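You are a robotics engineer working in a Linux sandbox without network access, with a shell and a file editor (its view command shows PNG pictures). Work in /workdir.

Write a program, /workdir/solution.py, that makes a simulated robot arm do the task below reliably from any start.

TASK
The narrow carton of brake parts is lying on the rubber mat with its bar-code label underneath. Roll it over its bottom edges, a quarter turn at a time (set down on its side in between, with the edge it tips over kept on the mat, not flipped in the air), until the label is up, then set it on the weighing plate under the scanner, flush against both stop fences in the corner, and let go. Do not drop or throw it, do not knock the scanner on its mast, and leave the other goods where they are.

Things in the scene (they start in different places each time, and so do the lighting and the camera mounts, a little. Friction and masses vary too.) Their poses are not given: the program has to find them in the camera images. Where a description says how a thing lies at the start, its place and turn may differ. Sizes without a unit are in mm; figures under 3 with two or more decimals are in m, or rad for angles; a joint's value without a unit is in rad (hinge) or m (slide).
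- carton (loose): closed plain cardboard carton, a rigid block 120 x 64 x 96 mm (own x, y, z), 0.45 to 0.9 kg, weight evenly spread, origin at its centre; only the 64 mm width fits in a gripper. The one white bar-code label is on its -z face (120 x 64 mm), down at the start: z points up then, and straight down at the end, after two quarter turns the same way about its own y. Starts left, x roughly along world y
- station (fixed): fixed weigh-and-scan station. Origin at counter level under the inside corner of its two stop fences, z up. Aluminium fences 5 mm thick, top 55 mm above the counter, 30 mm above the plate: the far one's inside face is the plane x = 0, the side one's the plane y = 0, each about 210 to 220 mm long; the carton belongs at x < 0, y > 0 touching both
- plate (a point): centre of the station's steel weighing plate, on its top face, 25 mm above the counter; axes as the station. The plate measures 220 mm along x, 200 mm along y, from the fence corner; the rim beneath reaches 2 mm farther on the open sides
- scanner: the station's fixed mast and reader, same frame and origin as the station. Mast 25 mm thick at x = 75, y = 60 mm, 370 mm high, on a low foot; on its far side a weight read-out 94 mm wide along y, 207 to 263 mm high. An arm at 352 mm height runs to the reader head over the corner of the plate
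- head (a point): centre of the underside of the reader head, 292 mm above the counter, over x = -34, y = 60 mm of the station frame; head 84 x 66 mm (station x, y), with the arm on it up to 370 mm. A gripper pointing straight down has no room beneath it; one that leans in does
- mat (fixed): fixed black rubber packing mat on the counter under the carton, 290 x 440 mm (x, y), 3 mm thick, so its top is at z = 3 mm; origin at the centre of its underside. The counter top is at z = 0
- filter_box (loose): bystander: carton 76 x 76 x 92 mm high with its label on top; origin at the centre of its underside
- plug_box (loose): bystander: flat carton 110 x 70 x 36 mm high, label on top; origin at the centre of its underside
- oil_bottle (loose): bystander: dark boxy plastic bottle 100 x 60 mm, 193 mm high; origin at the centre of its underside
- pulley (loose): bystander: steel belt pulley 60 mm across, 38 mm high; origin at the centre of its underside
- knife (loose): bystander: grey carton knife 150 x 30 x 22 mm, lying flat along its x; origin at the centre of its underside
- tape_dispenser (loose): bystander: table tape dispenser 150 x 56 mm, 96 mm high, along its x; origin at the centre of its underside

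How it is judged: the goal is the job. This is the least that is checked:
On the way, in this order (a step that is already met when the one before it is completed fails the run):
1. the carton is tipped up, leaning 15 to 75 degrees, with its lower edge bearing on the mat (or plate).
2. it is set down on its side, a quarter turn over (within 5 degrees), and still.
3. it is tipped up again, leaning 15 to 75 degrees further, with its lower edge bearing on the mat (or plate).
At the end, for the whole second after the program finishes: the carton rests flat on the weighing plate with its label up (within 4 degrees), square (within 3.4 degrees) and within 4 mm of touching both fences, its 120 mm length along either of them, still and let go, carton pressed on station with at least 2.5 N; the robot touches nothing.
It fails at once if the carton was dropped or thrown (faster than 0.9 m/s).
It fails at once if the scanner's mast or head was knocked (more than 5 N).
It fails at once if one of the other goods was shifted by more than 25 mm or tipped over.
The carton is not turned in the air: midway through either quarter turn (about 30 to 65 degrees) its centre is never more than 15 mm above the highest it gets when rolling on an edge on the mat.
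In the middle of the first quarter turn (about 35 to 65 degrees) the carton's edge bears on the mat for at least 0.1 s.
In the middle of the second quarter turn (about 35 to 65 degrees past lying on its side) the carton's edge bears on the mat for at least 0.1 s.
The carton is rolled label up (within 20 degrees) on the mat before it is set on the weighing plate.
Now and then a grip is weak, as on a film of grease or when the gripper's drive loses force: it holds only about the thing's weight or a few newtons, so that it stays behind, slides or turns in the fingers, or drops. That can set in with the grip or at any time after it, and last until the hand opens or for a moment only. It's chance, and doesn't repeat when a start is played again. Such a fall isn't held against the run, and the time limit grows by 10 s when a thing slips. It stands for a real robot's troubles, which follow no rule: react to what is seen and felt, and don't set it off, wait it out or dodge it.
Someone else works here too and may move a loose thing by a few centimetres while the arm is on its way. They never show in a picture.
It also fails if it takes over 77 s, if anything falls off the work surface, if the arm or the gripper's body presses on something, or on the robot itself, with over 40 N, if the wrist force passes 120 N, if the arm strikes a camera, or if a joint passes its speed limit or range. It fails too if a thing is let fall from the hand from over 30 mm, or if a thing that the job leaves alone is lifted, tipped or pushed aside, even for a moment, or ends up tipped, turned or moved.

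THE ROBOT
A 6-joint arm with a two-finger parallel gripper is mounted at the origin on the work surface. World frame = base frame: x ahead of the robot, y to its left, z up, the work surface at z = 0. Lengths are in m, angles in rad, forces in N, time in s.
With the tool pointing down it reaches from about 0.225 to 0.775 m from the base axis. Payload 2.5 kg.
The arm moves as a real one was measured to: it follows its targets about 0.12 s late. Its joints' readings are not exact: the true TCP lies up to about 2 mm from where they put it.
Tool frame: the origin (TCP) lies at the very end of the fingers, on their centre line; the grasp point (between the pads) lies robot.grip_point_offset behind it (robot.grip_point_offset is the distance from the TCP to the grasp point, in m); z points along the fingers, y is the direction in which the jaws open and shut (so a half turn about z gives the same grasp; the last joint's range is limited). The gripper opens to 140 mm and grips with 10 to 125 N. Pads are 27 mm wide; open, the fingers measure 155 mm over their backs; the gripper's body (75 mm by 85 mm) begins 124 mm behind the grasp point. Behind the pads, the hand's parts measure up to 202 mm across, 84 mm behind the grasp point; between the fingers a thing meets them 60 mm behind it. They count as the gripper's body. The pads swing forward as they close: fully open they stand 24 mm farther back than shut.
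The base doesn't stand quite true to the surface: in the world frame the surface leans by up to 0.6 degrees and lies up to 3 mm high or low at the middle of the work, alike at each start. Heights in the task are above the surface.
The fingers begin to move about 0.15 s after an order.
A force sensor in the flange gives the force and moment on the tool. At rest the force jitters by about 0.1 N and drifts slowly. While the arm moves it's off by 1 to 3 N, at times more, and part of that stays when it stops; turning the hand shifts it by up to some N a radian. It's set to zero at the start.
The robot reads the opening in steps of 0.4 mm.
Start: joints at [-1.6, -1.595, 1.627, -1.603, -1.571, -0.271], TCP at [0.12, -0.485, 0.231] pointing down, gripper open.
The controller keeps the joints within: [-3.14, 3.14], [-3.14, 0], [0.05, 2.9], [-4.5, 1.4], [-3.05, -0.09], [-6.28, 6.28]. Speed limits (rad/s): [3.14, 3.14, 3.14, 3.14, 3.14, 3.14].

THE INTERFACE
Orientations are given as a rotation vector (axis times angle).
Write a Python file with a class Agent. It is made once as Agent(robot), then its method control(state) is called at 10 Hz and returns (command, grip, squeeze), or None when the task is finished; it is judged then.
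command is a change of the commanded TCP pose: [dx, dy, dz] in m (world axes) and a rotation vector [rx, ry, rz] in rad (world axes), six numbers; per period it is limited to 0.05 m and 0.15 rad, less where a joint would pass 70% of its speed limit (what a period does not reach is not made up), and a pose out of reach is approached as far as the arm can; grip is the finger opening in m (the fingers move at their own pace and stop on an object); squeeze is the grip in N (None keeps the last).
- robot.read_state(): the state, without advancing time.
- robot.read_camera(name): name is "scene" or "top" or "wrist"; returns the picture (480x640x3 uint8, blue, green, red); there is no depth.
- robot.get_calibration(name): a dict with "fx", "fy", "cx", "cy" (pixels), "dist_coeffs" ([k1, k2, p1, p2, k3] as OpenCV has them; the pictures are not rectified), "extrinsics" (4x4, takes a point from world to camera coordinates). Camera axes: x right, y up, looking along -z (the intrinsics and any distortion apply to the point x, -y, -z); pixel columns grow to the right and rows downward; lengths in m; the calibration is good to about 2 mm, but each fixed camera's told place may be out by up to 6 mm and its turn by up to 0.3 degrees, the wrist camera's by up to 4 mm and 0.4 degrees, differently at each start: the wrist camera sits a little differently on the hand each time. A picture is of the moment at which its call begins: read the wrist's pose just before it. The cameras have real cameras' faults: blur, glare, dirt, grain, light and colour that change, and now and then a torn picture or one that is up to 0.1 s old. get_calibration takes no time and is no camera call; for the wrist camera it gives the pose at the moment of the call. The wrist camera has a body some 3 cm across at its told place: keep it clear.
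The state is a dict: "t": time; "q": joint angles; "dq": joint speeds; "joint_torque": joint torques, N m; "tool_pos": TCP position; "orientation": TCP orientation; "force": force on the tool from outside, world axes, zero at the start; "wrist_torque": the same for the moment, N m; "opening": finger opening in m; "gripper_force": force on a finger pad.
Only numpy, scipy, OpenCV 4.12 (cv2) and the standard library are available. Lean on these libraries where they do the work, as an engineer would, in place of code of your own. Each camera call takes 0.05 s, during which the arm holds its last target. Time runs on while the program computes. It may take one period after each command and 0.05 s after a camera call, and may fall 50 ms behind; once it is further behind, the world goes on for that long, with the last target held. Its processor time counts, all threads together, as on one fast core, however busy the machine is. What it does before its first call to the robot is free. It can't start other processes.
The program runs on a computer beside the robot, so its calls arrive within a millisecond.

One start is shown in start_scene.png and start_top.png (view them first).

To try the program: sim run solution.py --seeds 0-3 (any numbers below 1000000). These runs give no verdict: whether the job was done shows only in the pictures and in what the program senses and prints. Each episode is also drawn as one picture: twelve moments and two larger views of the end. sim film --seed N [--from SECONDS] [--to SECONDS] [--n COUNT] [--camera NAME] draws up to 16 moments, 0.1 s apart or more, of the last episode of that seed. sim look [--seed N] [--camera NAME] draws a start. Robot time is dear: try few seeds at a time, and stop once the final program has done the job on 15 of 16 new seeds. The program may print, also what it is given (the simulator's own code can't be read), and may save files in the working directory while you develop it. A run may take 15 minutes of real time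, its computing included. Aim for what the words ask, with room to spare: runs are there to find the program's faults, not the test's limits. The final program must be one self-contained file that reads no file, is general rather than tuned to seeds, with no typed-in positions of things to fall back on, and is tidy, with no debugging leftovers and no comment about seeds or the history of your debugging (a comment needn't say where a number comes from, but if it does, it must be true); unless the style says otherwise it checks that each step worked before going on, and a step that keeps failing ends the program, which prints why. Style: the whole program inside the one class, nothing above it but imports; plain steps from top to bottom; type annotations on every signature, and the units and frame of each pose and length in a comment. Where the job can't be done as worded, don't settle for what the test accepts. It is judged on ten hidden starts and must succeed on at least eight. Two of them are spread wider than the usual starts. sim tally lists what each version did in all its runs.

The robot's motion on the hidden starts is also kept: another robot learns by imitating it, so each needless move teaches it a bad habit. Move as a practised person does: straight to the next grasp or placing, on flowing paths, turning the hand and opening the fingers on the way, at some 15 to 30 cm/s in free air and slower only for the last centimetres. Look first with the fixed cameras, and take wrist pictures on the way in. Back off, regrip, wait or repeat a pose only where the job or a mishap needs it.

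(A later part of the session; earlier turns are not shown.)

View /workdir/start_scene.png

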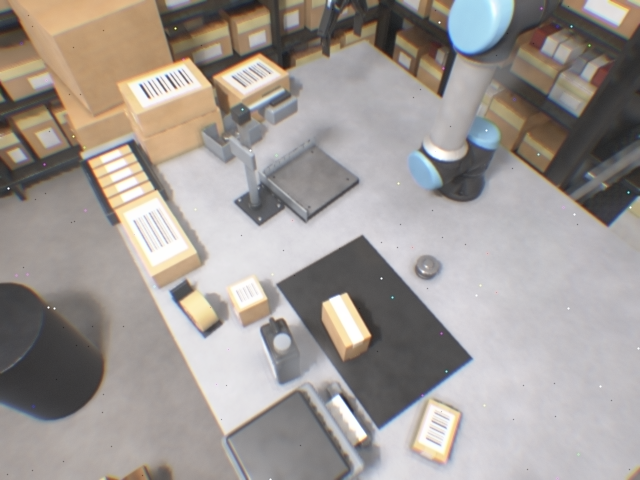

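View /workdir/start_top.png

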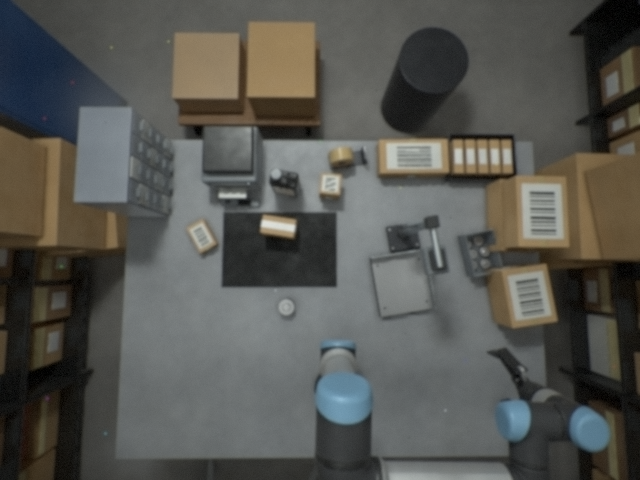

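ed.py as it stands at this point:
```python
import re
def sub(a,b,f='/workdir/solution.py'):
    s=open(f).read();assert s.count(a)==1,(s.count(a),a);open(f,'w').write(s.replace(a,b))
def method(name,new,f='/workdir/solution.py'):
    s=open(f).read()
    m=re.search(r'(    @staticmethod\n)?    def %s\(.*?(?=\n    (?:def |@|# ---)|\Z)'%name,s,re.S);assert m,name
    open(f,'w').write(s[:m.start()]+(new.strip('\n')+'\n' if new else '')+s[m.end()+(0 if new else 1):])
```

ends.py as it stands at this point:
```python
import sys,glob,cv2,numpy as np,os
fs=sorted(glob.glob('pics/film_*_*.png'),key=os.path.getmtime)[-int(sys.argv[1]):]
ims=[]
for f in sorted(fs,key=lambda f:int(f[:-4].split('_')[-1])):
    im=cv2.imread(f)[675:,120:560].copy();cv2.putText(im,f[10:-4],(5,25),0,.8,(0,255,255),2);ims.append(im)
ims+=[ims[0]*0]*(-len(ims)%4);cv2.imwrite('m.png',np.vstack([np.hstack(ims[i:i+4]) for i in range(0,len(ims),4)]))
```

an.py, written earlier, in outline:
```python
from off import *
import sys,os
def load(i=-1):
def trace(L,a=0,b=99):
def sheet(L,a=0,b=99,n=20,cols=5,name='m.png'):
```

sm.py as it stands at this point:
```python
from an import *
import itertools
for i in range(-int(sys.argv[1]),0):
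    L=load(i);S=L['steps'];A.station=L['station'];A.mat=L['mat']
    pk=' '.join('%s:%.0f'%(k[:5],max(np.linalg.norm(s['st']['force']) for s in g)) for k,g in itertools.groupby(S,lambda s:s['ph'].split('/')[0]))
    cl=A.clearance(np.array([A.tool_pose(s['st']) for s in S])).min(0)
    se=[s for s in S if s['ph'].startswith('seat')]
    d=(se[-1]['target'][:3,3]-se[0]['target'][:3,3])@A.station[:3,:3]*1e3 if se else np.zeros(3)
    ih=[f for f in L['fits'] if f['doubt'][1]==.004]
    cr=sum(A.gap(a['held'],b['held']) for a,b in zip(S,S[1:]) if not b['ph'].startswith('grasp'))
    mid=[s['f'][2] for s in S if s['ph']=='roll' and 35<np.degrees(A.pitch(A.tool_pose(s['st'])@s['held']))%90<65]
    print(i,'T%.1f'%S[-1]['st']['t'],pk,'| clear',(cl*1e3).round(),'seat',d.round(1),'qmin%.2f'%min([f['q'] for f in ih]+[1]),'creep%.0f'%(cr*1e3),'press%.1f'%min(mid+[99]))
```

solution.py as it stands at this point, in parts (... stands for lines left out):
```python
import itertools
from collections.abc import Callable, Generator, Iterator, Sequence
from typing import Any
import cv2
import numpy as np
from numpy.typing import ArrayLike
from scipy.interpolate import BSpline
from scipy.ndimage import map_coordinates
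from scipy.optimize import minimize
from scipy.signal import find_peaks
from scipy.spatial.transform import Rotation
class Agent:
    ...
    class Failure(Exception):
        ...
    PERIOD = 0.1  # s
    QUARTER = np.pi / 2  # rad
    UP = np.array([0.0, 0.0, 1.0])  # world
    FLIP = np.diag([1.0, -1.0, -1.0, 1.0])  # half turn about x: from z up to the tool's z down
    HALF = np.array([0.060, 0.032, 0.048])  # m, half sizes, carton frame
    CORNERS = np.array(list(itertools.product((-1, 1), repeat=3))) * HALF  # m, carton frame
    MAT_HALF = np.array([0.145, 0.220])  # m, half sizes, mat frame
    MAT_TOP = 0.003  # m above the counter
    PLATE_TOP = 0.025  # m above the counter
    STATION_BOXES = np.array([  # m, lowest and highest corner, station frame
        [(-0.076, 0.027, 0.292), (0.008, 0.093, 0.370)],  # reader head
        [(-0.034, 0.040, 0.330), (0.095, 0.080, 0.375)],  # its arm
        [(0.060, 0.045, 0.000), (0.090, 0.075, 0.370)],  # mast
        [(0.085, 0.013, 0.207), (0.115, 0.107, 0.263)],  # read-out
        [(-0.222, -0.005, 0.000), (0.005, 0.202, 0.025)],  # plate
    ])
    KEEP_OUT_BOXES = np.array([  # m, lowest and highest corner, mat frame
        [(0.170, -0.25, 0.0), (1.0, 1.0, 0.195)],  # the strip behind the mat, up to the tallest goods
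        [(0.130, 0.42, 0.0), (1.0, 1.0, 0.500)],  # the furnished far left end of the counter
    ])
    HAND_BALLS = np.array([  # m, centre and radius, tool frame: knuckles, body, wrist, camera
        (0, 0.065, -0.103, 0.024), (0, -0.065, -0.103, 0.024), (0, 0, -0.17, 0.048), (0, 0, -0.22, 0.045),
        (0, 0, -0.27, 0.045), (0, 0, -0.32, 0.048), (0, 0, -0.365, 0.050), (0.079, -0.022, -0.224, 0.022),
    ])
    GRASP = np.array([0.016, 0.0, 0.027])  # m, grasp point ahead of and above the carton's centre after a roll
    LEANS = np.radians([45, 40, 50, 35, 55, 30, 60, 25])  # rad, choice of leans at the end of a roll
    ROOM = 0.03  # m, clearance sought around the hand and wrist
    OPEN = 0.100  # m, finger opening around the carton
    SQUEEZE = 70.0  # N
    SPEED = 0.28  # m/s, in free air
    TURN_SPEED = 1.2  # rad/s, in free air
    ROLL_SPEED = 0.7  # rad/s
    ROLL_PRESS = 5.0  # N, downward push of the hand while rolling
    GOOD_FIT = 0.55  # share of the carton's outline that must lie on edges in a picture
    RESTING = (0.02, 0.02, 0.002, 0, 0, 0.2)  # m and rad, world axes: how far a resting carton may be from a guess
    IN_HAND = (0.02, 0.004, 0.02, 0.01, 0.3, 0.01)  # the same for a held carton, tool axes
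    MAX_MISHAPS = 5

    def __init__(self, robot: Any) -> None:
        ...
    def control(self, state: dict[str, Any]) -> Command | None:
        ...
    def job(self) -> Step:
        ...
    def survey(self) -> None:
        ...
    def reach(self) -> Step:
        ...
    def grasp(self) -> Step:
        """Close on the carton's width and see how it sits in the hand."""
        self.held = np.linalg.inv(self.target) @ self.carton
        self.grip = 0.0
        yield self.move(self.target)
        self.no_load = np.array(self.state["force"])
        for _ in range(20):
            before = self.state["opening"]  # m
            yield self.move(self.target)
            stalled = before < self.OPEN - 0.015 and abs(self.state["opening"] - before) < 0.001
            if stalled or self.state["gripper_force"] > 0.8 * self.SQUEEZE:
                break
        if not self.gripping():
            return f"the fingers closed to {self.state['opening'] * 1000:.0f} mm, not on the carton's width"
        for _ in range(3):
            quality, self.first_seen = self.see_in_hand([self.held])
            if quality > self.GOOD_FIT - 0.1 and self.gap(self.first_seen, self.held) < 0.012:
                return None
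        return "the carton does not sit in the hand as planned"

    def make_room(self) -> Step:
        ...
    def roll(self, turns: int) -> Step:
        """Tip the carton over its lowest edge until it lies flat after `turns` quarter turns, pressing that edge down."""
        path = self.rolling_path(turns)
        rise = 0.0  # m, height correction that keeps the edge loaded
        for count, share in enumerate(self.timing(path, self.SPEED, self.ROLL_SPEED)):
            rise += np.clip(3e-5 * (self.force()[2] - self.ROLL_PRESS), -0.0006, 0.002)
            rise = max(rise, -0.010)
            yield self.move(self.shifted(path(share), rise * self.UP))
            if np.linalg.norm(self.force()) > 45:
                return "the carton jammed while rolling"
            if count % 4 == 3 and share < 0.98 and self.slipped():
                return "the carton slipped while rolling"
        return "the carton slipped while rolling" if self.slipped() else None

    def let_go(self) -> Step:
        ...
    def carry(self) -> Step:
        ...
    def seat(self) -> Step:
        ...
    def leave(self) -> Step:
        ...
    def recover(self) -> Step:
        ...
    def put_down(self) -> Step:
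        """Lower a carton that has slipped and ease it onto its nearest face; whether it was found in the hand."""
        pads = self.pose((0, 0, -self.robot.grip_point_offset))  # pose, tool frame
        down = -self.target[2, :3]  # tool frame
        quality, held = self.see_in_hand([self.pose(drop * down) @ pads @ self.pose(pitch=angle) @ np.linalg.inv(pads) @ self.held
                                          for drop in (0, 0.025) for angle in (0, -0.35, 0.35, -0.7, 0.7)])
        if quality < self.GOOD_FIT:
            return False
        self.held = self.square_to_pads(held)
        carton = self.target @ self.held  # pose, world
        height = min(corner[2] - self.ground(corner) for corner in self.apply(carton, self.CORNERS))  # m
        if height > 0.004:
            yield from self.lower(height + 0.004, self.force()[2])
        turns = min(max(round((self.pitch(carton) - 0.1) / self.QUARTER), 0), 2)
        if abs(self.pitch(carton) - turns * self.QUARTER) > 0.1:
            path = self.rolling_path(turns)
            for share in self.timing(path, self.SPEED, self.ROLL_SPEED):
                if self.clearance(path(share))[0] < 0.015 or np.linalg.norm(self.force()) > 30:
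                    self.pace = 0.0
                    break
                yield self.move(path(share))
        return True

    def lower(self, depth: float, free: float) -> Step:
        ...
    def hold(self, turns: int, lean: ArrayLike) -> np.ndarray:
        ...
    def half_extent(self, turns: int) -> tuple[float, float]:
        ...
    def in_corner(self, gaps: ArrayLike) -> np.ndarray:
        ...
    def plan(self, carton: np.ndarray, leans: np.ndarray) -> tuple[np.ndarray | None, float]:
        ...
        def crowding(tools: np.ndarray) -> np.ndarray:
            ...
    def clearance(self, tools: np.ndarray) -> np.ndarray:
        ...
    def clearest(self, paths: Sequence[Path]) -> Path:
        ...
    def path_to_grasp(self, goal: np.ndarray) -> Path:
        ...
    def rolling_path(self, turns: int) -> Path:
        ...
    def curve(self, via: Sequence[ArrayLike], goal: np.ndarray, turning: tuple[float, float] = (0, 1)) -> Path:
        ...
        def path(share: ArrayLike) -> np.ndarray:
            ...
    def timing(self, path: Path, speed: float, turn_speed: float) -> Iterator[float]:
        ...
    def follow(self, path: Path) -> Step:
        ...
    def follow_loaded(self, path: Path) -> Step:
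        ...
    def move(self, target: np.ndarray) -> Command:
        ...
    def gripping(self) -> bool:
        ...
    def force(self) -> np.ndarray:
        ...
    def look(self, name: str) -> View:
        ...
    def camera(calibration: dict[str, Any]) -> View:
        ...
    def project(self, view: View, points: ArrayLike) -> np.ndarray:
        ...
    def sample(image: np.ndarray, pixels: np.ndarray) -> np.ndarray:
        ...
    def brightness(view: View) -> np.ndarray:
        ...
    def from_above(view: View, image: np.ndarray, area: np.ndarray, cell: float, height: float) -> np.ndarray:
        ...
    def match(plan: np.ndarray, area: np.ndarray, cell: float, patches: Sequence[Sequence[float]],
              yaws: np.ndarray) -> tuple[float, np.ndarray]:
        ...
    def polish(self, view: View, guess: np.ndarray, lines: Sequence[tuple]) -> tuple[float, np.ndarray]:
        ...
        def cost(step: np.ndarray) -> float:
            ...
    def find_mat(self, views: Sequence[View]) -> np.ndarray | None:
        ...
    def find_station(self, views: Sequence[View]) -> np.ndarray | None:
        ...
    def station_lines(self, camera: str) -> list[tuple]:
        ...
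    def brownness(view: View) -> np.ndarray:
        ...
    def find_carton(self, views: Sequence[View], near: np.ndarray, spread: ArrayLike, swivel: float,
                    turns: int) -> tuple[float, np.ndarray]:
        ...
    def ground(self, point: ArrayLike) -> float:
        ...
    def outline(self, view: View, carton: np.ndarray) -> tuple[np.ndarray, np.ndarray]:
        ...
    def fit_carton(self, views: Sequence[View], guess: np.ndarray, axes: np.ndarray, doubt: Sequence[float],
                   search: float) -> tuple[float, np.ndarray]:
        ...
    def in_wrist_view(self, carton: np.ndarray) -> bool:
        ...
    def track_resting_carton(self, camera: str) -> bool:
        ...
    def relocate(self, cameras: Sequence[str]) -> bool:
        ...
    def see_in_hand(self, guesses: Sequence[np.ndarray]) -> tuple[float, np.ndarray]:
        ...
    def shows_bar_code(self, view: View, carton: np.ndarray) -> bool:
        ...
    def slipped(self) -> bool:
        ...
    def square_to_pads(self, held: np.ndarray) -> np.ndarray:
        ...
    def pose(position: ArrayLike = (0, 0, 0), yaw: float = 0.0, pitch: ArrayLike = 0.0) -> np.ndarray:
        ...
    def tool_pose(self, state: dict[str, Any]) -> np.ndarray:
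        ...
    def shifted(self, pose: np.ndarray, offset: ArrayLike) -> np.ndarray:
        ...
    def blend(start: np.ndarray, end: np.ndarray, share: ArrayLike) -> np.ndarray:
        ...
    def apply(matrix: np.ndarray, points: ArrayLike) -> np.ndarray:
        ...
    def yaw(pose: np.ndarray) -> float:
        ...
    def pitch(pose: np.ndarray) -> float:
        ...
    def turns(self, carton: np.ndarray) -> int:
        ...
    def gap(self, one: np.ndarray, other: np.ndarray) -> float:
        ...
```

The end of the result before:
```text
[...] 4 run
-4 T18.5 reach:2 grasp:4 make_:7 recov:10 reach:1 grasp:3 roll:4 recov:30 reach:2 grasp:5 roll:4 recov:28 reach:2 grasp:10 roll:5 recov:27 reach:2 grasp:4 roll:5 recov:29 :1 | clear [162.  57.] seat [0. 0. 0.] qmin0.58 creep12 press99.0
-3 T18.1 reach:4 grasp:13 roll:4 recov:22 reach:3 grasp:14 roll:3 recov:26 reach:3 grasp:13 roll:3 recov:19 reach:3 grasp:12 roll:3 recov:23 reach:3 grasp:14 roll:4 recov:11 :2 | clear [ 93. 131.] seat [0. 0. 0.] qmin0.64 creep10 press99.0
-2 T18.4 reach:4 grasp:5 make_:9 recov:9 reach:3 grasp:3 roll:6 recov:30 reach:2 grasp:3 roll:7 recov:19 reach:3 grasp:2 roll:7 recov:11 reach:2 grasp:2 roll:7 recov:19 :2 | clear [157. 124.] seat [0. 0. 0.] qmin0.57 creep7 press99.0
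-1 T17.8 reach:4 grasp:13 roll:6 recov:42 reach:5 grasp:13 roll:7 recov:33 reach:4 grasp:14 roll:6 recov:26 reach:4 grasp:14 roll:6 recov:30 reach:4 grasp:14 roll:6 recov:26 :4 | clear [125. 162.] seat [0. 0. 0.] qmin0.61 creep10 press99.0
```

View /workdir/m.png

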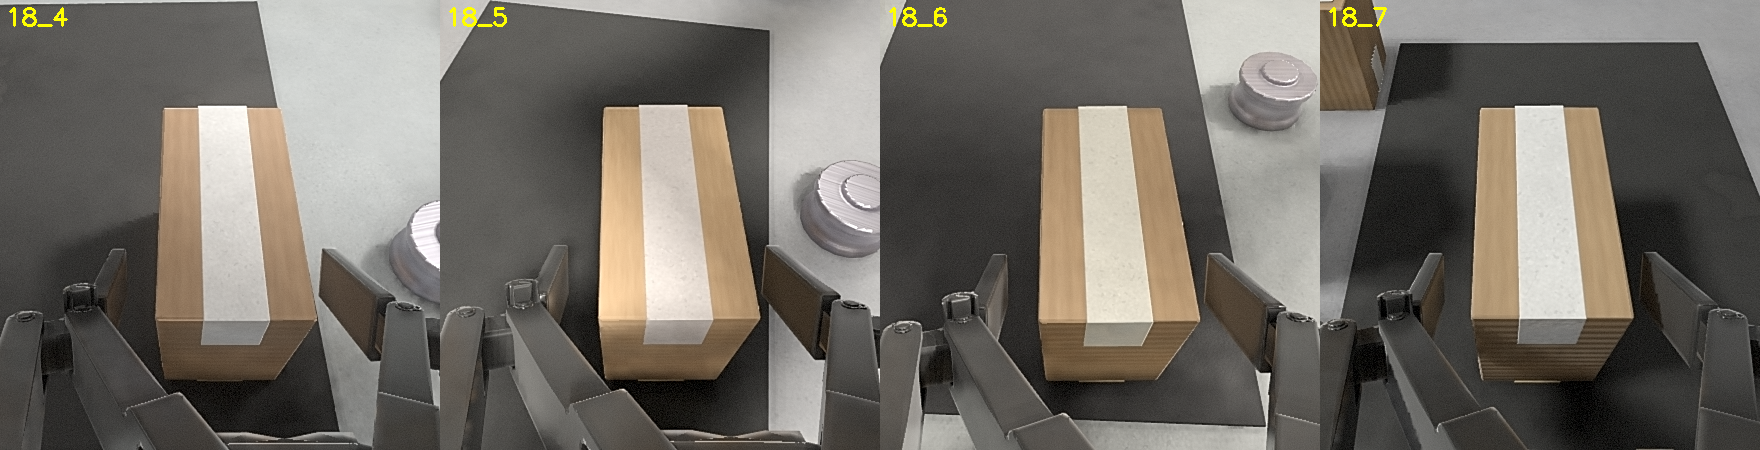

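```bash
cd /workdir; python3 - <<'E'
from ed import *
sub("""            quality, self.first_seen = self.see_in_hand([self.held])
            if quality > self.GOOD_FIT - 0.1 and self.gap(self.first_seen, self.held) < 0.012:
""","""            quality, seen = self.see_in_hand([self.held])
            if quality > self.GOOD_FIT - 0.1 and self.gap(seen, self.held) < 0.012:
                self.first_seen = self.last_seen = seen
""")
sub("""        if height > 0.004:
            yield from self.lower(height + 0.004, self.force()[2])""","""        if height > 0.008:
            yield from self.lower(height + 0.002, min(self.force()[2], -3.0))""")
E
cat solution.py wrap.txt > dbg.py; sim run dbg.py --seeds 5-6 | grep -v drawn; python3 sm.py 2; python3 ends.py 2;  python3 an.py -1 t 16.5 22
```

View /workdir/m.png

```text
seed 5: ran (23.12 s, 0.27 s of it while the program computed)
  peaks (forces smoothed over 0.04 s; joint_speed as a share of its limit): {'wrist_N': 8.28, 'joint_speed': 0.47}
  printed:
    Done at 21.8 s: the carton is label up in the corner.
    /workdir/data/run_218693690.pkl reach@0.0 grasp@4.7 roll@5.1 let_go@8.3 reach@8.5 grasp@10.9 roll@11.3 carry@14.5 seat@17.4 leave@20.7 @21.8
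seed 6: ran (22.31 s, 0.16 s of it while the program computed)
  peaks (forces smoothed over 0.04 s; joint_speed as a share of its limit): {'wrist_N': 19.09, 'joint_speed': 0.46}
  printed:
    Done at 21.0 s: the carton is label up in the corner.
    /workdir/data/run_218697676.pkl reach@0.0 grasp@4.8 roll@5.2 let_go@8.4 reach@8.6 grasp@11.0 roll@11.4 carry@14.6 seat@17.3 leave@19.9 @21.0
2 run
-2 T21.8 reach:5 grasp:13 roll:6 let_g:5 reach:5 grasp:11 roll:6 carry:6 seat:6 leave:8 :2 | clear [ 24. 107.] seat [ 11.4 -10.3 -12. ] qmin0.67 creep0 press-1.5
-1 T21.0 reach:4 grasp:14 roll:14 let_g:7 reach:4 grasp:14 roll:16 carry:8 seat:9 leave:19 :5 | clear [ 43. 128.] seat [  9.5 -11.4  -7. ] qmin0.70 creep9 press8.4
16.51 carry/follow_loade [ 400.6 -160.1   98.7] [-0.6 42.5  1.8] lean28 F [ 1.3 -1.7 -4.2] o61.9 g71 c0
16.61 carry/follow_loade [ 404.8 -176.7   97.1] [-5.4 40.   2.5] lean28 F [ 1.1 -5.4 -5.7] o61.9 g71 c3
16.71 carry/follow_loade [ 410.7 -189.1   95.4] [-10.   32.7   2.8] lean28 F [ 1.6 -5.1 -3.9] o61.9 g71 c0
16.81 carry/follow_loade [ 415.9 -197.2   94.5] [-11.6  24.2   2.3] lean28 F [ 0.8 -3.9 -5.1] o61.9 g71 c29
16.96 carry/follow_loade [ 420.6 -202.    93.6] [-10.2  13.8   1.2] lean29 F [ 0.7 -4.  -3.8] o61.9 g71 c0
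17.06 carry/follow_loade [ 423.4 -204.3   93.1] [-8.5  9.   0.9] lean29 F [ 0.4 -5.  -3.9] o61.9 g71 c1
17.16 carry/follow_loade [ 424.  -204.7   93. ] [-4.8  4.4  0.1] lean29 F [ 0.9 -4.5 -4.3] o61.9 g71 c0
17.26 seat               [ 424.7 -205.9   93. ] [-2.7  2.8 -0.4] lean29 F [ 1.  -4.4 -4.4] o61.9 g71 c34
17.41 seat               [ 425.5 -207.    93. ] [-2.   2.6 -0.7] lean29 F [ 1.1 -3.7 -4.7] o61.9 g71 c0
17.51 seat               [ 426.2 -208.1   93. ] [-2.   2.7 -0.7] lean29 F [ 1.4 -4.1 -4.5] o61.9 g71 c0
17.61 seat               [ 427.  -209.3   93. ] [-2.   2.8 -0.7] lean29 F [ 0.8 -4.4 -5. ] o61.9 g71 c0
17.71 seat               [ 427.7 -210.4   93. ] [-2.   2.8 -0.7] lean29 F [ 1.1 -4.2 -5. ] o61.9 g71 c0
17.81 seat               [ 428.5 -211.5   93. ] [-2.   2.8 -0.7] lean29 F [ 0.9 -4.5 -4.6] o61.9 g71 c0
17.91 seat               [ 429.2 -212.7   93. ] [-2.   2.8 -0.7] lean29 F [ 0.9 -4.4 -4.2] o61.9 g71 c0
18.01 seat               [ 430.  -213.8   93. ] [-2.   2.8 -0.7] lean29 F [ 0.8 -4.4 -4.6] o61.9 g71 c2
18.11 seat               [ 430.7 -214.9   93. ] [-2.   2.8 -0.7] lean29 F [ 0.8 -4.7 -4.9] o61.9 g71 c0
18.21 seat               [ 431.5 -216.1   93. ] [-2.   2.8 -0.7] lean29 F [ 1.1 -4.2 -4.2] o61.9 g71 c1
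18.31 seat               [ 432.2 -217.2   93. ] [-2.   2.8 -0.7] lean29 F [ 0.8 -4.4 -3.7] o61.9 g71 c0
18.41 seat               [ 433.  -218.3   93. ] [-2.   2.8 -0.7] lean29 F [ 0.9 -4.2 -3.9] o61.9 g71 c0
18.51 seat               [ 433.7 -219.5   93. ] [-2.   2.8 -0.7] lean29 F [ 0.9 -4.2 -4.1] o61.9 g71 c0
18.61 seat               [ 434.5 -220.6   93. ] [-2.   2.8 -0.7] lean29 F [ 1.  -4.2 -4.2] o61.9 g71 c0
18.71 seat               [ 435.4 -217.8   93. ] [-2.2 -0.5 -1. ] lean29 F [ 0.1  2.6 -2.8] o61.9 g72 c1
18.81 seat               [ 436.2 -217.8   93. ] [-2.3 -0.6 -1.2] lean29 F [-0.7  1.  -4.6] o61.9 g72 c2
18.91 seat               [ 433.7 -217.7   93. ] [ 0.7 -0.3 -1.1] lean29 F [-7.7 -4.1 -1.9] o61.9 g72 c0
19.01 seat/lower         [ 433.7 -217.7   92. ] [ 0.7 -0.1 -0.1] lean29 F [-3.9 -5.4 -5.3] o61.9 g72 c0
19.11 seat/lower         [ 433.7 -217.7   91. ] [0.1 0.2 1.1] lean29 F [ 1.3 -4.6 -3.9] o61.9 g72 c0
19.21 seat/lower         [ 433.7 -217.7   90. ] [-0.3  0.3  1.4] lean29 F [ 1.2 -4.3 -4.4] o61.9 g72 c0
19.31 seat/lower         [ 433.7 -217.7   89. ] [-0.4  0.3  1.5] lean29 F [ 1.6 -4.1 -4.1] o61.9 g72 c0
19.41 seat/lower         [ 433.7 -217.7   88. ] [-0.4  0.3  1.5] lean29 F [ 1.5 -4.5 -3.6] o61.9 g72 c0
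19.51 seat/lower         [ 433.7 -217.7   87. ] [-0.4  0.3  1.5] lean29 F [ 1.1 -4.6 -4.1] o61.9 g72 c0
19.61 seat/lower         [ 433.7 -217.7   86. ] [-0.4  0.3  1.5] lean29 F [ 1.6 -5.2 -4. ] o61.9 g72 c0
19.71 seat/lower         [ 433.7 -217.7   85. ] [-0.4  0.3  1.4] lean29 F [ 1.4 -4.9 -3.8] o61.9 g72 c2
19.81 seat/lower         [ 433.7 -217.7   86. ] [-0.3  0.2 -0.3] lean29 F [ 0.  -4.5  0.4] o61.9 g72 c0
19.91 leave/let_go       [ 433.7 -217.7   86. ] [-0.2  0.1 -0.6] lean29 F [-13.1   1.6  14.1] o61.9 g74 c32
20.06 leave/let_go       [ 433.7 -217.7   86. ] [-0.2  0.2 -0.4] lean29 F [ 0.4 -4.1 -0.6] o61.9 g72 c1
20.16 leave/follow       [ 429.2 -217.5   90.2] [ 4.4 -0.1 -4.4] lean29 F [ 1.5 -4.1  2.3] o72.0 g0 c3
20.26 leave/follow       [ 420.1 -217.1   98.5] [ 12.8  -0.5 -11.9] lean29 F [ 1.1 -4.1  1.5] o96.6 g0 c0
20.36 leave/follow       [ 406.5 -216.5  111. ] [ 22.1  -0.9 -20.6] lean29 F [ 1.4 -4.8  0.1] o100.0 g0 c0
20.46 leave/follow       [ 393.9 -216.   122.5] [ 26.2  -1.1 -24.3] lean29 F [ 2.1 -4.   1. ] o100.0 g0 c0
20.56 leave/follow       [ 384.4 -215.6  131.3] [ 23.8  -1.3 -21.9] lean29 F [ 1.6 -5.2  3.4] o100.0 g0 c0
20.66 leave/follow       [ 378.  -215.3  137.2] [ 18.3  -1.2 -16.7] lean29 F [ 1.1 -4.2  1. ] o100.0 g0 c2
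20.76 leave/follow       [ 374.5 -215.2  140.4] [ 12.   -0.9 -10.8] lean29 F [ 0.9 -5.1  2.5] o100.0 g0 c0
20.86 leave/follow       [ 373.8 -215.1  141. ] [ 5.9 -0.6 -5.2] lean29 F [ 0.5 -5.   2.1] o100.0 g0 c0
20.96                    [ 373.8 -215.1  141. ] [ 2.  -0.3 -1.6] lean29 F [ 0.9 -4.3  1.8] o100.0 g0 c29
```

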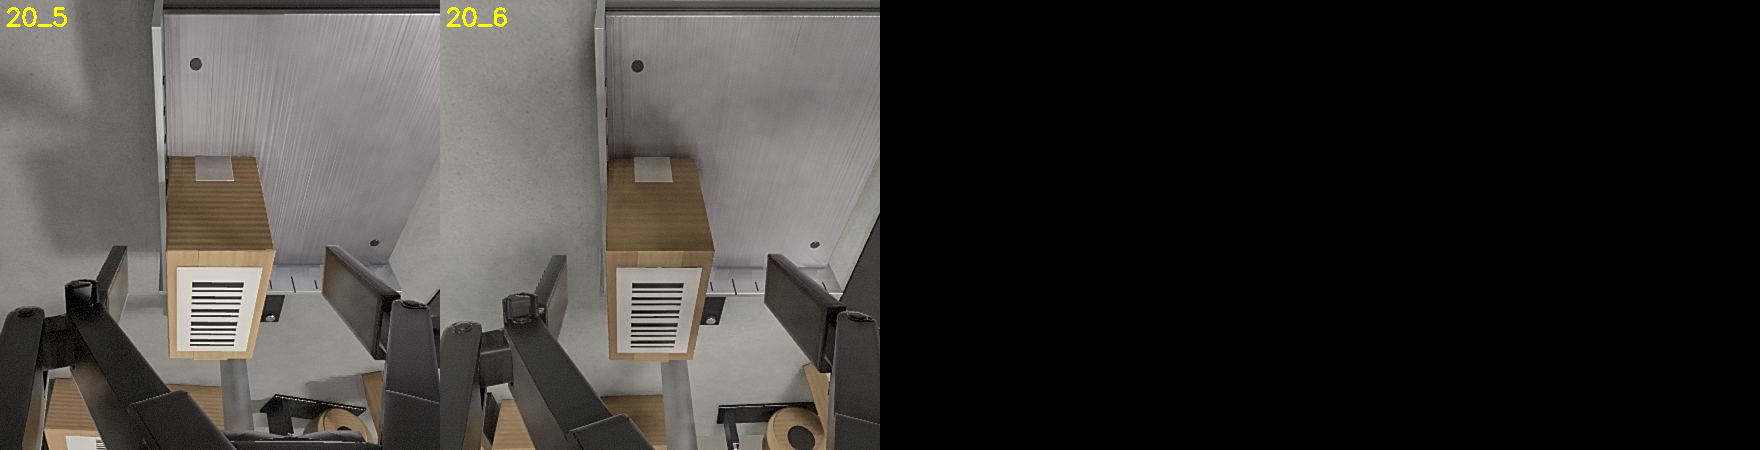

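```bash
cd /workdir; python3 - <<'E'
from an import *
L=load(-2)
print(' '.join('%s:%.0f:%.1f'%(s['ph'][:2],np.degrees(A.pitch(A.tool_pose(s['st'])@A.FLIP)),s['st']['force'][2]) for s in L['steps'] if 4<s['st']['t']<15.6))
E
cat > gaps.py <<'E'
from an import *
from scipy.optimize import least_squares
def gaps(L):
    f=L['fits'][-1];v=L['views'][f['views'][0]];S=L['station'];g=A.brightness(v)
    dog=cv2.GaussianBlur(g,(0,0),7)-cv2.GaussianBlur(g,(0,0),3.5)
    P=np.array([(-.19,.02,.025),(-.19,.18,.025),(-.03,.18,.025)]);px=[];Q=[]
    for p,q in zip(A.project(v,A.apply(S,P)).round().astype(int),P):
        if not(20<p[0]<628 and 20<p[1]<460):continue
        w=dog[p[1]-18:p[1]+19,p[0]-18:p[0]+19];px.append(p-18+cv2.minMaxLoc(w)[3]);Q.append(q)
    T=lambda x:A.pose(x[:3])@S@A.pose(yaw=x[3])
    r=least_squares(lambda x:(A.project(v,A.apply(T(x),Q))-px).ravel(),np.zeros(4));S2=T(r.x)
    c=f['c'].copy();c[2,3]=S2[2,3]+.073
    q,c=A.fit_carton([v],c,np.eye(3),(.02,.02,.0005,0,0,.2),.01)
    c=np.linalg.inv(S2)@c;k=A.apply(c,A.CORNERS)
    return 'gap far %.1f side %.1f yaw %.1f (res %.1f px, n%d)'%(-k[:,0].max()*1e3,k[:,1].min()*1e3,np.degrees(A.yaw(c))%360-180,np.abs(r.fun).max(),len(Q))
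for i in range(-int(sys.argv[1]),0):
    try:print(i,gaps(load(i)))
    except Exception as e:print(i,e)
E
python3 gaps.py 9
```

```text
re:-45:-3.0 re:-45:-1.5 re:-45:-2.6 re:-45:-2.5 re:-45:-2.3 re:-45:-2.5 gr:-45:-2.4 gr:-45:-2.7 gr:-45:-2.4 gr:-45:2.8 ro:-45:0.6 ro:-45:-1.0 ro:-44:-2.0 ro:-42:-2.6 ro:-40:-2.2 ro:-36:-2.3 ro:-33:-0.6 ro:-29:-2.1 ro:-25:-3.6 ro:-20:-4.2 ro:-17:-3.8 ro:-13:-3.0 ro:-9:-2.9 ro:-4:-4.1 ro:-0:-1.3 ro:3:-1.7 ro:7:-2.3 ro:12:-2.8 ro:16:-1.3 ro:19:-1.3 ro:23:-1.5 ro:28:-2.3 ro:31:-2.8 ro:35:-2.4 ro:38:-3.4 ro:41:-2.3 ro:42:-1.7 ro:43:-0.4 le:44:1.0 le:44:2.0 re:44:0.4 re:44:0.0 re:42:0.0 re:40:0.5 re:35:-0.0 re:30:0.5 re:23:1.6 re:16:0.5 re:9:1.2 re:2:0.4 re:-4:0.1 re:-11:0.9 re:-19:0.5 re:-25:-0.3 re:-32:-1.5 re:-40:-1.5 re:-45:-2.5 re:-50:-3.2 re:-54:-3.2 re:-57:-3.3 re:-59:-4.0 re:-60:-3.4 gr:-60:-3.1 gr:-60:-3.4 gr:-60:-3.3 gr:-60:1.3 ro:-60:-0.2 ro:-60:-1.1 ro:-59:-2.7 ro:-57:-2.2 ro:-55:-3.4 ro:-51:-3.7 ro:-48:-3.0 ro:-44:-3.3 ro:-40:-2.7 ro:-35:-4.4 ro:-32:-3.3 ro:-28:-3.5 ro:-24:-3.4 ro:-19:-3.6 ro:-15:-2.8 ro:-12:-2.6 ro:-8:-3.5 ro:-3:-3.8 ro:1:-2.3 ro:4:-1.2 ro:8:-0.7 ro:13:-3.6 ro:16:-3.2 ro:20:-2.7 ro:23:-2.9 ro:26:-2.8 ro:27:-3.2 ro:28:-2.4 ca:29:-0.5 ca:29:-5.2 ca:29:-5.3 ca:29:-5.3 ca:29:-5.0 ca:29:-3.8 ca:29:-3.9 ca:29:-5.0 ca:29:-4.3 ca:29:-5.5
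-9 gap far 4.3 side 0.6 yaw 0.4 (res 0.4 px, n3)
-8 gap far 1.8 side -1.7 yaw 1.1 (res 0.0 px, n2)
-7 gap far 4.9 side 1.2 yaw -0.1 (res 0.0 px, n2)
-6 matmul: Input operand 1 has a mismatch in its core dimension 0, with gufunc signature (n?,k),(k,m?)->(n?,m?) (size 3 is different from 0)
-5 matmul: Input operand 1 has a mismatch in its core dimension 0, with gufunc signature (n?,k),(k,m?)->(n?,m?) (size 3 is different from 0)
-4 matmul: Input operand 1 has a mismatch in its core dimension 0, with gufunc signature (n?,k),(k,m?)->(n?,m?) (size 3 is different from 0)
-3 matmul: Input operand 1 has a mismatch in its core dimension 0, with gufunc signature (n?,k),(k,m?)->(n?,m?) (size 3 is different from 0)
-2 gap far -0.9 side 1.4 yaw -0.4 (res 0.0 px, n2)
-1 gap far -1.3 side 0.4 yaw 0.0 (res 0.5 px, n3)
```

```bash
cd /workdir; python3 an.py -2 f 3 15; python3 - <<'E'
from ed import *
sub("""            rise += np.clip(3e-5 * (self.force()[2] - self.ROLL_PRESS), -0.0006, 0.002)
            rise = max(rise, -0.010)
""","""            press = self.state["force"][2]  # N; the sensor's own zero suits the upright hand in mid roll
            rise = max(rise + np.clip(5e-5 * (press - self.ROLL_PRESS), -0.0007, 0.002), -0.012)
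""")
sub("ROLL_PRESS = 5.0","ROLL_PRESS = 6.0")
E
sed -i "s/mid=\[s\['f'\]\[2\]/mid=[s['st']['force'][2]/" sm.py
cat solution.py wrap.txt > dbg.py; sim run dbg.py --seeds 5,9,10,11,12,13 | grep -v drawn; python3 sm.py 6; python3 gaps.py 6
```

```text
3.32 n1 q0.89 [447.6 287.3  52.1] [-81.7   0. ] hand [-154.8  -77.2   88. ] 212.8
3.67 n1 q0.83 [447.9 287.9  52.6] [-81.7   0. ] hand [-98.1 -32.9  83.4] 220.7
4.02 n1 q0.92 [445.2 283.2  52.4] [-80.   0.] hand [-31.4  -2.6  58.4] 224.8
4.37 n1 q1.00 [445.5 283.1  52.3] [-80.1   0. ] hand [ 0.7  0.4 23.3] 225.0
5.12 n1 q0.74 [444.8 282.4  52.5] [-80.1   0.7] hand [ 8.2  1.1 12.2] 225.7
5.57 n1 q0.74 [445.5 277.9  57. ] [-80.2   6.1] hand [ 8.3  1.1 12.1] 225.9
6.02 n1 q0.76 [448.  262.2  69.1] [-80.3  21.2] hand [ 8.3  0.9 11.7] 225.9
6.47 n1 q0.77 [451.2 242.8  76.1] [-80.3  37.4] hand [ 8.1  1.1 12.1] 226.1
6.92 n1 q0.77 [454.9 221.9  78. ] [-80.3  53.4] hand [ 8.2  1.  12.1] 226.0
7.37 n1 q0.74 [458.2 201.5  73.6] [-80.1  69.1] hand [ 8.3  1.1 12.4] 225.7
7.82 n1 q0.73 [461.3 184.3  65.4] [-80.2  83.5] hand [ 8.3  1.  12.2] 225.6
8.27 n1 q0.67 [462.1 179.1  60.6] [-80.2  89.3] hand [ 7.3  1.2 13.2] 225.5
9.62 n1 q0.98 [461.9 174.1  62.2] [-80.1  90. ] hand [ 4.8  1.3 12.9] -78.7
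9.97 n1 q0.98 [461.  174.6  62.3] [-81.2  90. ] hand [ 0.1  0.4 12.4] -58.1
10.32 n1 q0.99 [461.2 174.3  63.5] [-80.3  90. ] hand [ 0.6 -0.5 11.6] -40.4
10.67 n1 q0.94 [461.1 174.3  63.9] [-80.2  90. ] hand [ 0.5 -0.1 12.2] -31.4
11.32 n1 q0.71 [460.4 172.5  64.1] [-80.2  91. ] hand [ 0.4  1.2 14.1] -29.0
11.77 n1 q0.75 [461.2 167.5  67.5] [-80.3  96.1] hand [ 0.2  1.2 13.6] -29.1
12.22 n1 q0.75 [464.  149.3  75.6] [-80.5 111.2] hand [ 0.5  1.1 13.4] -29.2
12.67 n1 q0.79 [467.5 128.6  78.4] [-80.4 127.3] hand [ 0.5  1.1 13.4] -29.1
13.12 n1 q0.81 [471.  107.8  74.9] [-80.3 143.6] hand [ 0.4  1.2 13.8] -28.7
13.57 n1 q0.81 [474.3  88.7  66.1] [-80.3 159.8] hand [ 0.4  1.2 13.9] -28.6
14.02 n1 q0.81 [476.8  73.8  54.1] [-80.3 174. ] hand [ 0.4  1.2 13.7] -28.8
14.47 n1 q0.81 [477.7  68.6  48. ] [-80.3 180.2] hand [ 0.3  1.2 13.8] -28.7
14.92 n1 q0.82 [475.5  63.6  74.4] [-80.5 180. ] hand [ 0.7  1.2 14.1] -29.1
seed 5: ran (23.23 s, 0.43 s of it while the program computed)
  peaks (forces smoothed over 0.04 s; joint_speed as a share of its limit): {'wrist_N': 9.16, 'joint_speed': 0.47}
  printed:
    Done at 21.9 s: the carton is label up in the corner.
    /workdir/data/run_218937019.pkl reach@0.0 grasp@4.9 roll@5.3 let_go@8.4 reach@8.7 grasp@11.1 roll@11.5 carry@14.7 seat@17.5 leave@20.8 @21.9
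seed 9: ran (24.36 s, 1.06 s of it while the program computed)
  peaks (forces smoothed over 0.04 s; joint_speed as a share of its limit): {'wrist_N': 13.09, 'joint_speed': 0.49}; upsets: ['carton was moved 22 mm at 3.6 s']
  printed:
    Done at 23.0 s: the carton is label up in the corner.
    /workdir/data/run_218948372.pkl reach@0.0 grasp@5.1 make_room@5.5 roll@7.2 let_go@10.3 reach@10.6 grasp@12.9 roll@13.3 carry@16.4 seat@19.1 leave@22.0 @23.0
seed 10: ran (24.35 s, 0.35 s of it while the program computed)
  peaks (forces smoothed over 0.04 s; joint_speed as a share of its limit): {'wrist_N': 11.71, 'joint_speed': 0.41}
  printed:
    Done at 23.0 s: the carton is label up in the corner.
    /workdir/data/run_218945089.pkl reach@0.0 grasp@5.0 make_room@5.4 roll@7.0 let_go@10.1 reach@10.3 grasp@12.6 roll@12.9 carry@16.1 seat@18.8 leave@21.9 @23.0
seed 11: ran (25.99 s, 0.79 s of it while the program computed)
  peaks (forces smoothed over 0.04 s; joint_speed as a share of its limit): {'wrist_N': 22.31, 'joint_speed': 0.38}
  printed:
    Done at 24.6 s: the carton is label up in the corner.
    /workdir/data/run_218950678.pkl reach@0.0 grasp@5.5 make_room@5.9 roll@7.2 let_go@10.3 reach@10.6 grasp@13.0 roll@13.4 carry@16.6 seat@19.7 leave@23.6 @24.6
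seed 12: ran (23.52 s, 0.12 s of it while the program computed)
  peaks (forces smoothed over 0.04 s; joint_speed as a share of its limit): {'wrist_N': 13.61, 'joint_speed': 0.49}
  printed:
    Done at 22.2 s: the carton is label up in the corner.
    /workdir/data/run_219000777.pkl reach@0.0 grasp@4.2 make_room@4.6 roll@6.2 let_go@9.3 reach@9.6 grasp@11.8 roll@12.2 carry@15.4 seat@18.1 leave@21.1 @22.2
seed 13: ran (23.83 s, 0.23 s of it while the program computed)
  peaks (forces smoothed over 0.04 s; joint_speed as a share of its limit): {'wrist_N': 21.06, 'joint_speed': 0.4}; upsets: ['carton was moved 32 mm at 2.9 s']
  printed:
    Done at 22.5 s: the carton is label up in the corner.
    /workdir/data/run_219004364.pkl reach@0.0 grasp@4.6 make_room@5.0 roll@6.4 let_go@9.5 reach@9.7 grasp@12.1 roll@12.5 carry@15.7 seat@18.6 leave@21.4 @22.5
6 run
-6 T21.9 reach:4 grasp:13 roll:9 let_g:9 reach:5 grasp:9 roll:9 carry:7 seat:6 leave:9 :2 | clear [ 28. 108.] seat [ 11.4 -10.3 -12. ] qmin0.70 creep0 press1.1
-5 T23.0 reach:4 grasp:20 make_:6 roll:12 let_g:8 reach:2 grasp:21 roll:12 carry:10 seat:9 leave:11 :3 | clear [33. 77.] seat [ 12.7 -14.8  -8. ] qmin0.75 creep0 press5.9
-4 T23.0 reach:3 grasp:12 make_:8 roll:11 let_g:12 reach:3 grasp:16 roll:13 carry:13 seat:11 leave:8 :4 | clear [ 57. 160.] seat [  7.  -15.6  -7. ] qmin0.62 creep21 press4.0
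-3 T24.6 reach:4 grasp:16 make_:10 roll:13 let_g:11 reach:4 grasp:15 roll:14 carry:11 seat:13 leave:25 :4 | clear [45.  4.] seat [ 18.4 -10.3  -8. ] qmin0.69 creep14 press6.0
-2 T22.2 reach:2 grasp:1 make_:10 roll:13 let_g:13 reach:2 grasp:1 roll:13 carry:11 seat:12 leave:13 :2 | clear [ 44. 156.] seat [  9.4 -16.9  -8. ] qmin0.70 creep0 press3.4
-1 T22.5 reach:5 grasp:17 make_:9 roll:13 let_g:15 reach:4 grasp:15 roll:13 carry:13 seat:12 leave:22 :3 | clear [31. 77.] seat [ 10.4 -12.5  -8. ] qmin0.76 creep0 press5.1
-6 gap far -1.0 side 1.3 yaw -0.6 (res 0.5 px, n3)
-5 gap far -0.6 side 0.2 yaw -0.2 (res 0.0 px, n2)
-4 gap far 0.2 side -0.4 yaw -1.2 (res 0.0 px, n2)
-3 gap far -1.1 side -0.4 yaw -0.3 (res 0.0 px, n2)
-2 gap far 0.2 side 0.5 yaw 0.2 (res 0.0 px, n2)
-1 gap far -1.0 side -0.3 yaw -1.0 (res 0.0 px, n2)
```

```bash
cd /workdir; python3 an.py 218945089 fs 4 23 | sed 's/\[[^]]*\] \[[^]]*\] hand//' ; python3 - <<'E'
from an import *
for i in range(-6,0):
    L=load(i);S=L['steps']
    g=[s for s in S if s['ph']=='grasp'][0];r=[s for s in S if s['ph']=='roll'][0]
    print([( (c:=s['target']@s['held'])[:2,3],round(np.degrees(A.yaw(c)))) for s in (g,r)],L['station'][:2,3],[(round(s['st']['t'],1),round(s['cpu'],2)) for s in S if s['cpu']>.12])
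trace(load(218948372),3,5.6)
E
```

View /workdir/m.png

```text
4.05 n1 q0.79  [-65.3 -27.2  85.5] 223.1
4.40 n1 q1.00  [-17.5  -3.   45.7] 225.0
4.75 n1 q1.00  [ 4.2 -0.2 17.2] 225.0
5.40 n1 q0.81  [ 7.9 -2.  13.2] 226.0
5.85 n1 q0.79  [ 8.2 -2.2 12.6] 226.1
6.30 n1 q0.79  [ 8.  -1.9 13.4] 226.3
7.35 n1 q0.79  [ 8.3 -2.  13.3] 226.6
7.80 n1 q0.75  [ 7.9 -2.  13.1] 226.0
8.25 n1 q0.79  [ 8.  -2.1 13.1] 226.6
8.70 n1 q0.79  [ 7.9 -2.2 13. ] 226.8
9.15 n1 q0.80  [ 7.9 -2.2 13.1] 226.3
9.60 n1 q0.82  [ 8.  -2.4 13.4] 227.1
10.05 n1 q0.81  [ 7.8 -2.4 13.7] 226.9
11.40 n1 q1.00  [ 3.2 -2.6 13.7] -78.7
11.75 n1 q0.70  [ 2.2 -1.3 14.1] -58.2
12.10 n1 q1.00  [ 1.  -0.2 12.4] -42.4
12.95 n1 q0.83  [ 2.5 -1.9 15.5] -34.0
13.40 n1 q0.85  [ 2.9 -2.1 15.1] -33.9
13.85 n1 q0.86  [ 2.7 -2.2 15. ] -34.0
14.30 n1 q0.86  [ 2.6 -2.1 15.1] -34.0
14.75 n1 q0.87  [ 2.5 -2.2 15.4] -33.5
15.20 n1 q0.87  [ 2.5 -2.2 15.3] -33.4
15.65 n1 q0.87  [ 2.5 -2.3 15.3] -33.5
16.10 n1 q0.90  [ 2.4 -2.2 15.9] -33.0
16.55 n1 q0.90  [ 2.9 -2.1 16. ] -33.8
17.00 n1 q0.90  [ 3.2 -2.  15.3] -33.3
17.45 n1 q0.88  [ 3.2 -1.8 15.8] -33.8
17.90 n1 q0.82  [ 2.7 -1.7 16.4] -33.5
18.35 n1 q0.90  [ 2.6 -1.9 16.4] -33.7
18.80 n1 q0.86  [ 2.5 -2.  16.4] -34.0
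21.95 n1 q0.81  [ 2.7 -1.8 16.6] -34.2
23.00 n1 q1.00  [-14.8  -1.4  92.8] -35.0
[(array([0.445, 0.283]), -80), (array([0.446, 0.282]), -80)] [ 0.523 -0.301] [(0.0, 1.06), (3.1, 0.58), (5.3, 0.12)]
[(array([0.529, 0.317]), -60), (array([0.52 , 0.311]), -90)] [ 0.633 -0.286] [(0.0, 1.06), (4.8, 0.15)]
[(array([0.399, 0.133]), -80), (array([0.434, 0.271]), -90)] [ 0.64  -0.289] [(0.0, 2.0), (3.5, 0.19), (3.8, 0.17), (4.8, 0.17)]
[(array([0.58 , 0.306]), -100), (array([0.554, 0.311]), -90)] [ 0.479 -0.401] [(0.0, 1.55), (4.1, 0.12)]
[(array([0.436, 0.165]), -96), (array([0.44 , 0.271]), -90)] [ 0.583 -0.307] [(0.0, 0.41)]
[(array([0.511, 0.222]), -95), (array([0.514, 0.271]), -90)] [ 0.521 -0.314] [(0.0, 0.47)]
3.06 reach              [324.1 -18.7 218. ] [-23.8 -55.6   1.5] lean-17 F [-0.3 -1.  -0.2] o100.0 g0 c1
3.16 reach              [335.3   6.9 217.3] [-23.9 -55.7   1.5] lean-19 F [-0.  -0.6 -0.4] o100.0 g0 c0
3.26 reach              [346.5  32.6 216.3] [-24.  -55.8   1.8] lean-22 F [-0.  -0.3 -0.1] o100.0 g0 c1
3.36 reach              [357.9  57.9 213.5] [-24.1 -55.7   4. ] lean-24 F [-1.7 -1.5  2.1] o100.0 g0 c0
3.46 reach              [367.3  83.6 207.9] [-22.2 -55.9   8.5] lean-27 F [-1.2 -1.2 -0.5] o100.0 g0 c188
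3.61 reach              [377.6 107.8 198.6] [-19.6 -49.6  14.4] lean-31 F [-1.3 -1.5  1.2] o100.0 g0 c4
3.71 reach              [388.  129.6 184.7] [-21.3 -49.8  23.7] lean-33 F [-1.1 -2.   0.9] o100.0 g0 c0
3.81 reach              [389.9 148.9 164.5] [-13.1 -45.6  35.1] lean-36 F [-0.7  0.5  0.5] o100.0 g0 c173
4.01 reach              [391.7 164.1 141.1] [ -3.7 -32.4  40.8] lean-40 F [-0.  -0.8  1.6] o100.0 g0 c0
4.11 reach              [393.3 162.6 116.2] [ -3.1 -16.1  49.9] lean-41 F [ 0.3 -0.3  0.1] o100.0 g0 c21
4.26 reach              [394.3 156.5  95.5] [-2.2  5.3 44.6] lean-42 F [0.2 1.1 2.1] o100.0 g0 c0
4.36 reach              [395.1 152.   78.9] [-1.6  9.8 40.5] lean-44 F [-0.8  1.6 -0.2] o100.0 g0 c0
4.46 reach              [395.7 149.4  66.6] [-1.4  8.1 32.3] lean-45 F [ 0.4  1.3 -0.4] o100.0 g0 c72
4.61 reach              [396.1 147.5  58.2] [-1.   4.6 20.8] lean-45 F [-0.3  0.3  1. ] o100.0 g0 c0
4.71 reach              [396.3 146.6  53.9] [-0.7  3.2 14.8] lean-45 F [0.5 0.1 0.5] o100.0 g0 c0
4.81 reach              [396.5 146.4  53.1] [-0.5  1.5  7.1] lean-45 F [-0.   0.6 -0.2] o100.0 g0 c168
4.96 reach              [396.5 146.5  53.2] [-0.3  0.2  1.3] lean-45 F [-0.8  0.2  0.6] o100.0 g0 c0
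5.06 grasp              [396.5 146.5  53.2] [-0.2 -0.   0.2] lean-45 F [-0.6  0.2  0.4] o100.0 g0 c0
5.16 grasp              [396.5 146.5  53.2] [-0.  -0.   0.1] lean-45 F [-0.6  0.2  0.4] o100.0 g0 c0
5.26 grasp              [396.5 146.5  53.2] [-0. -0.  0.] lean-45 F [-0.7  0.3  0.4] o90.3 g0 c0
5.36 grasp              [396.5 146.5  53.2] [0.2 0.  0.1] lean-45 F [7.6 6.5 5.8] o65.3 g3 c0
5.46 make_room/follow_l [397.2 148.9  57.2] [-0.3 -2.3 -3.6] lean-45 F [0.7 2.6 5.9] o63.0 g70 c59
```

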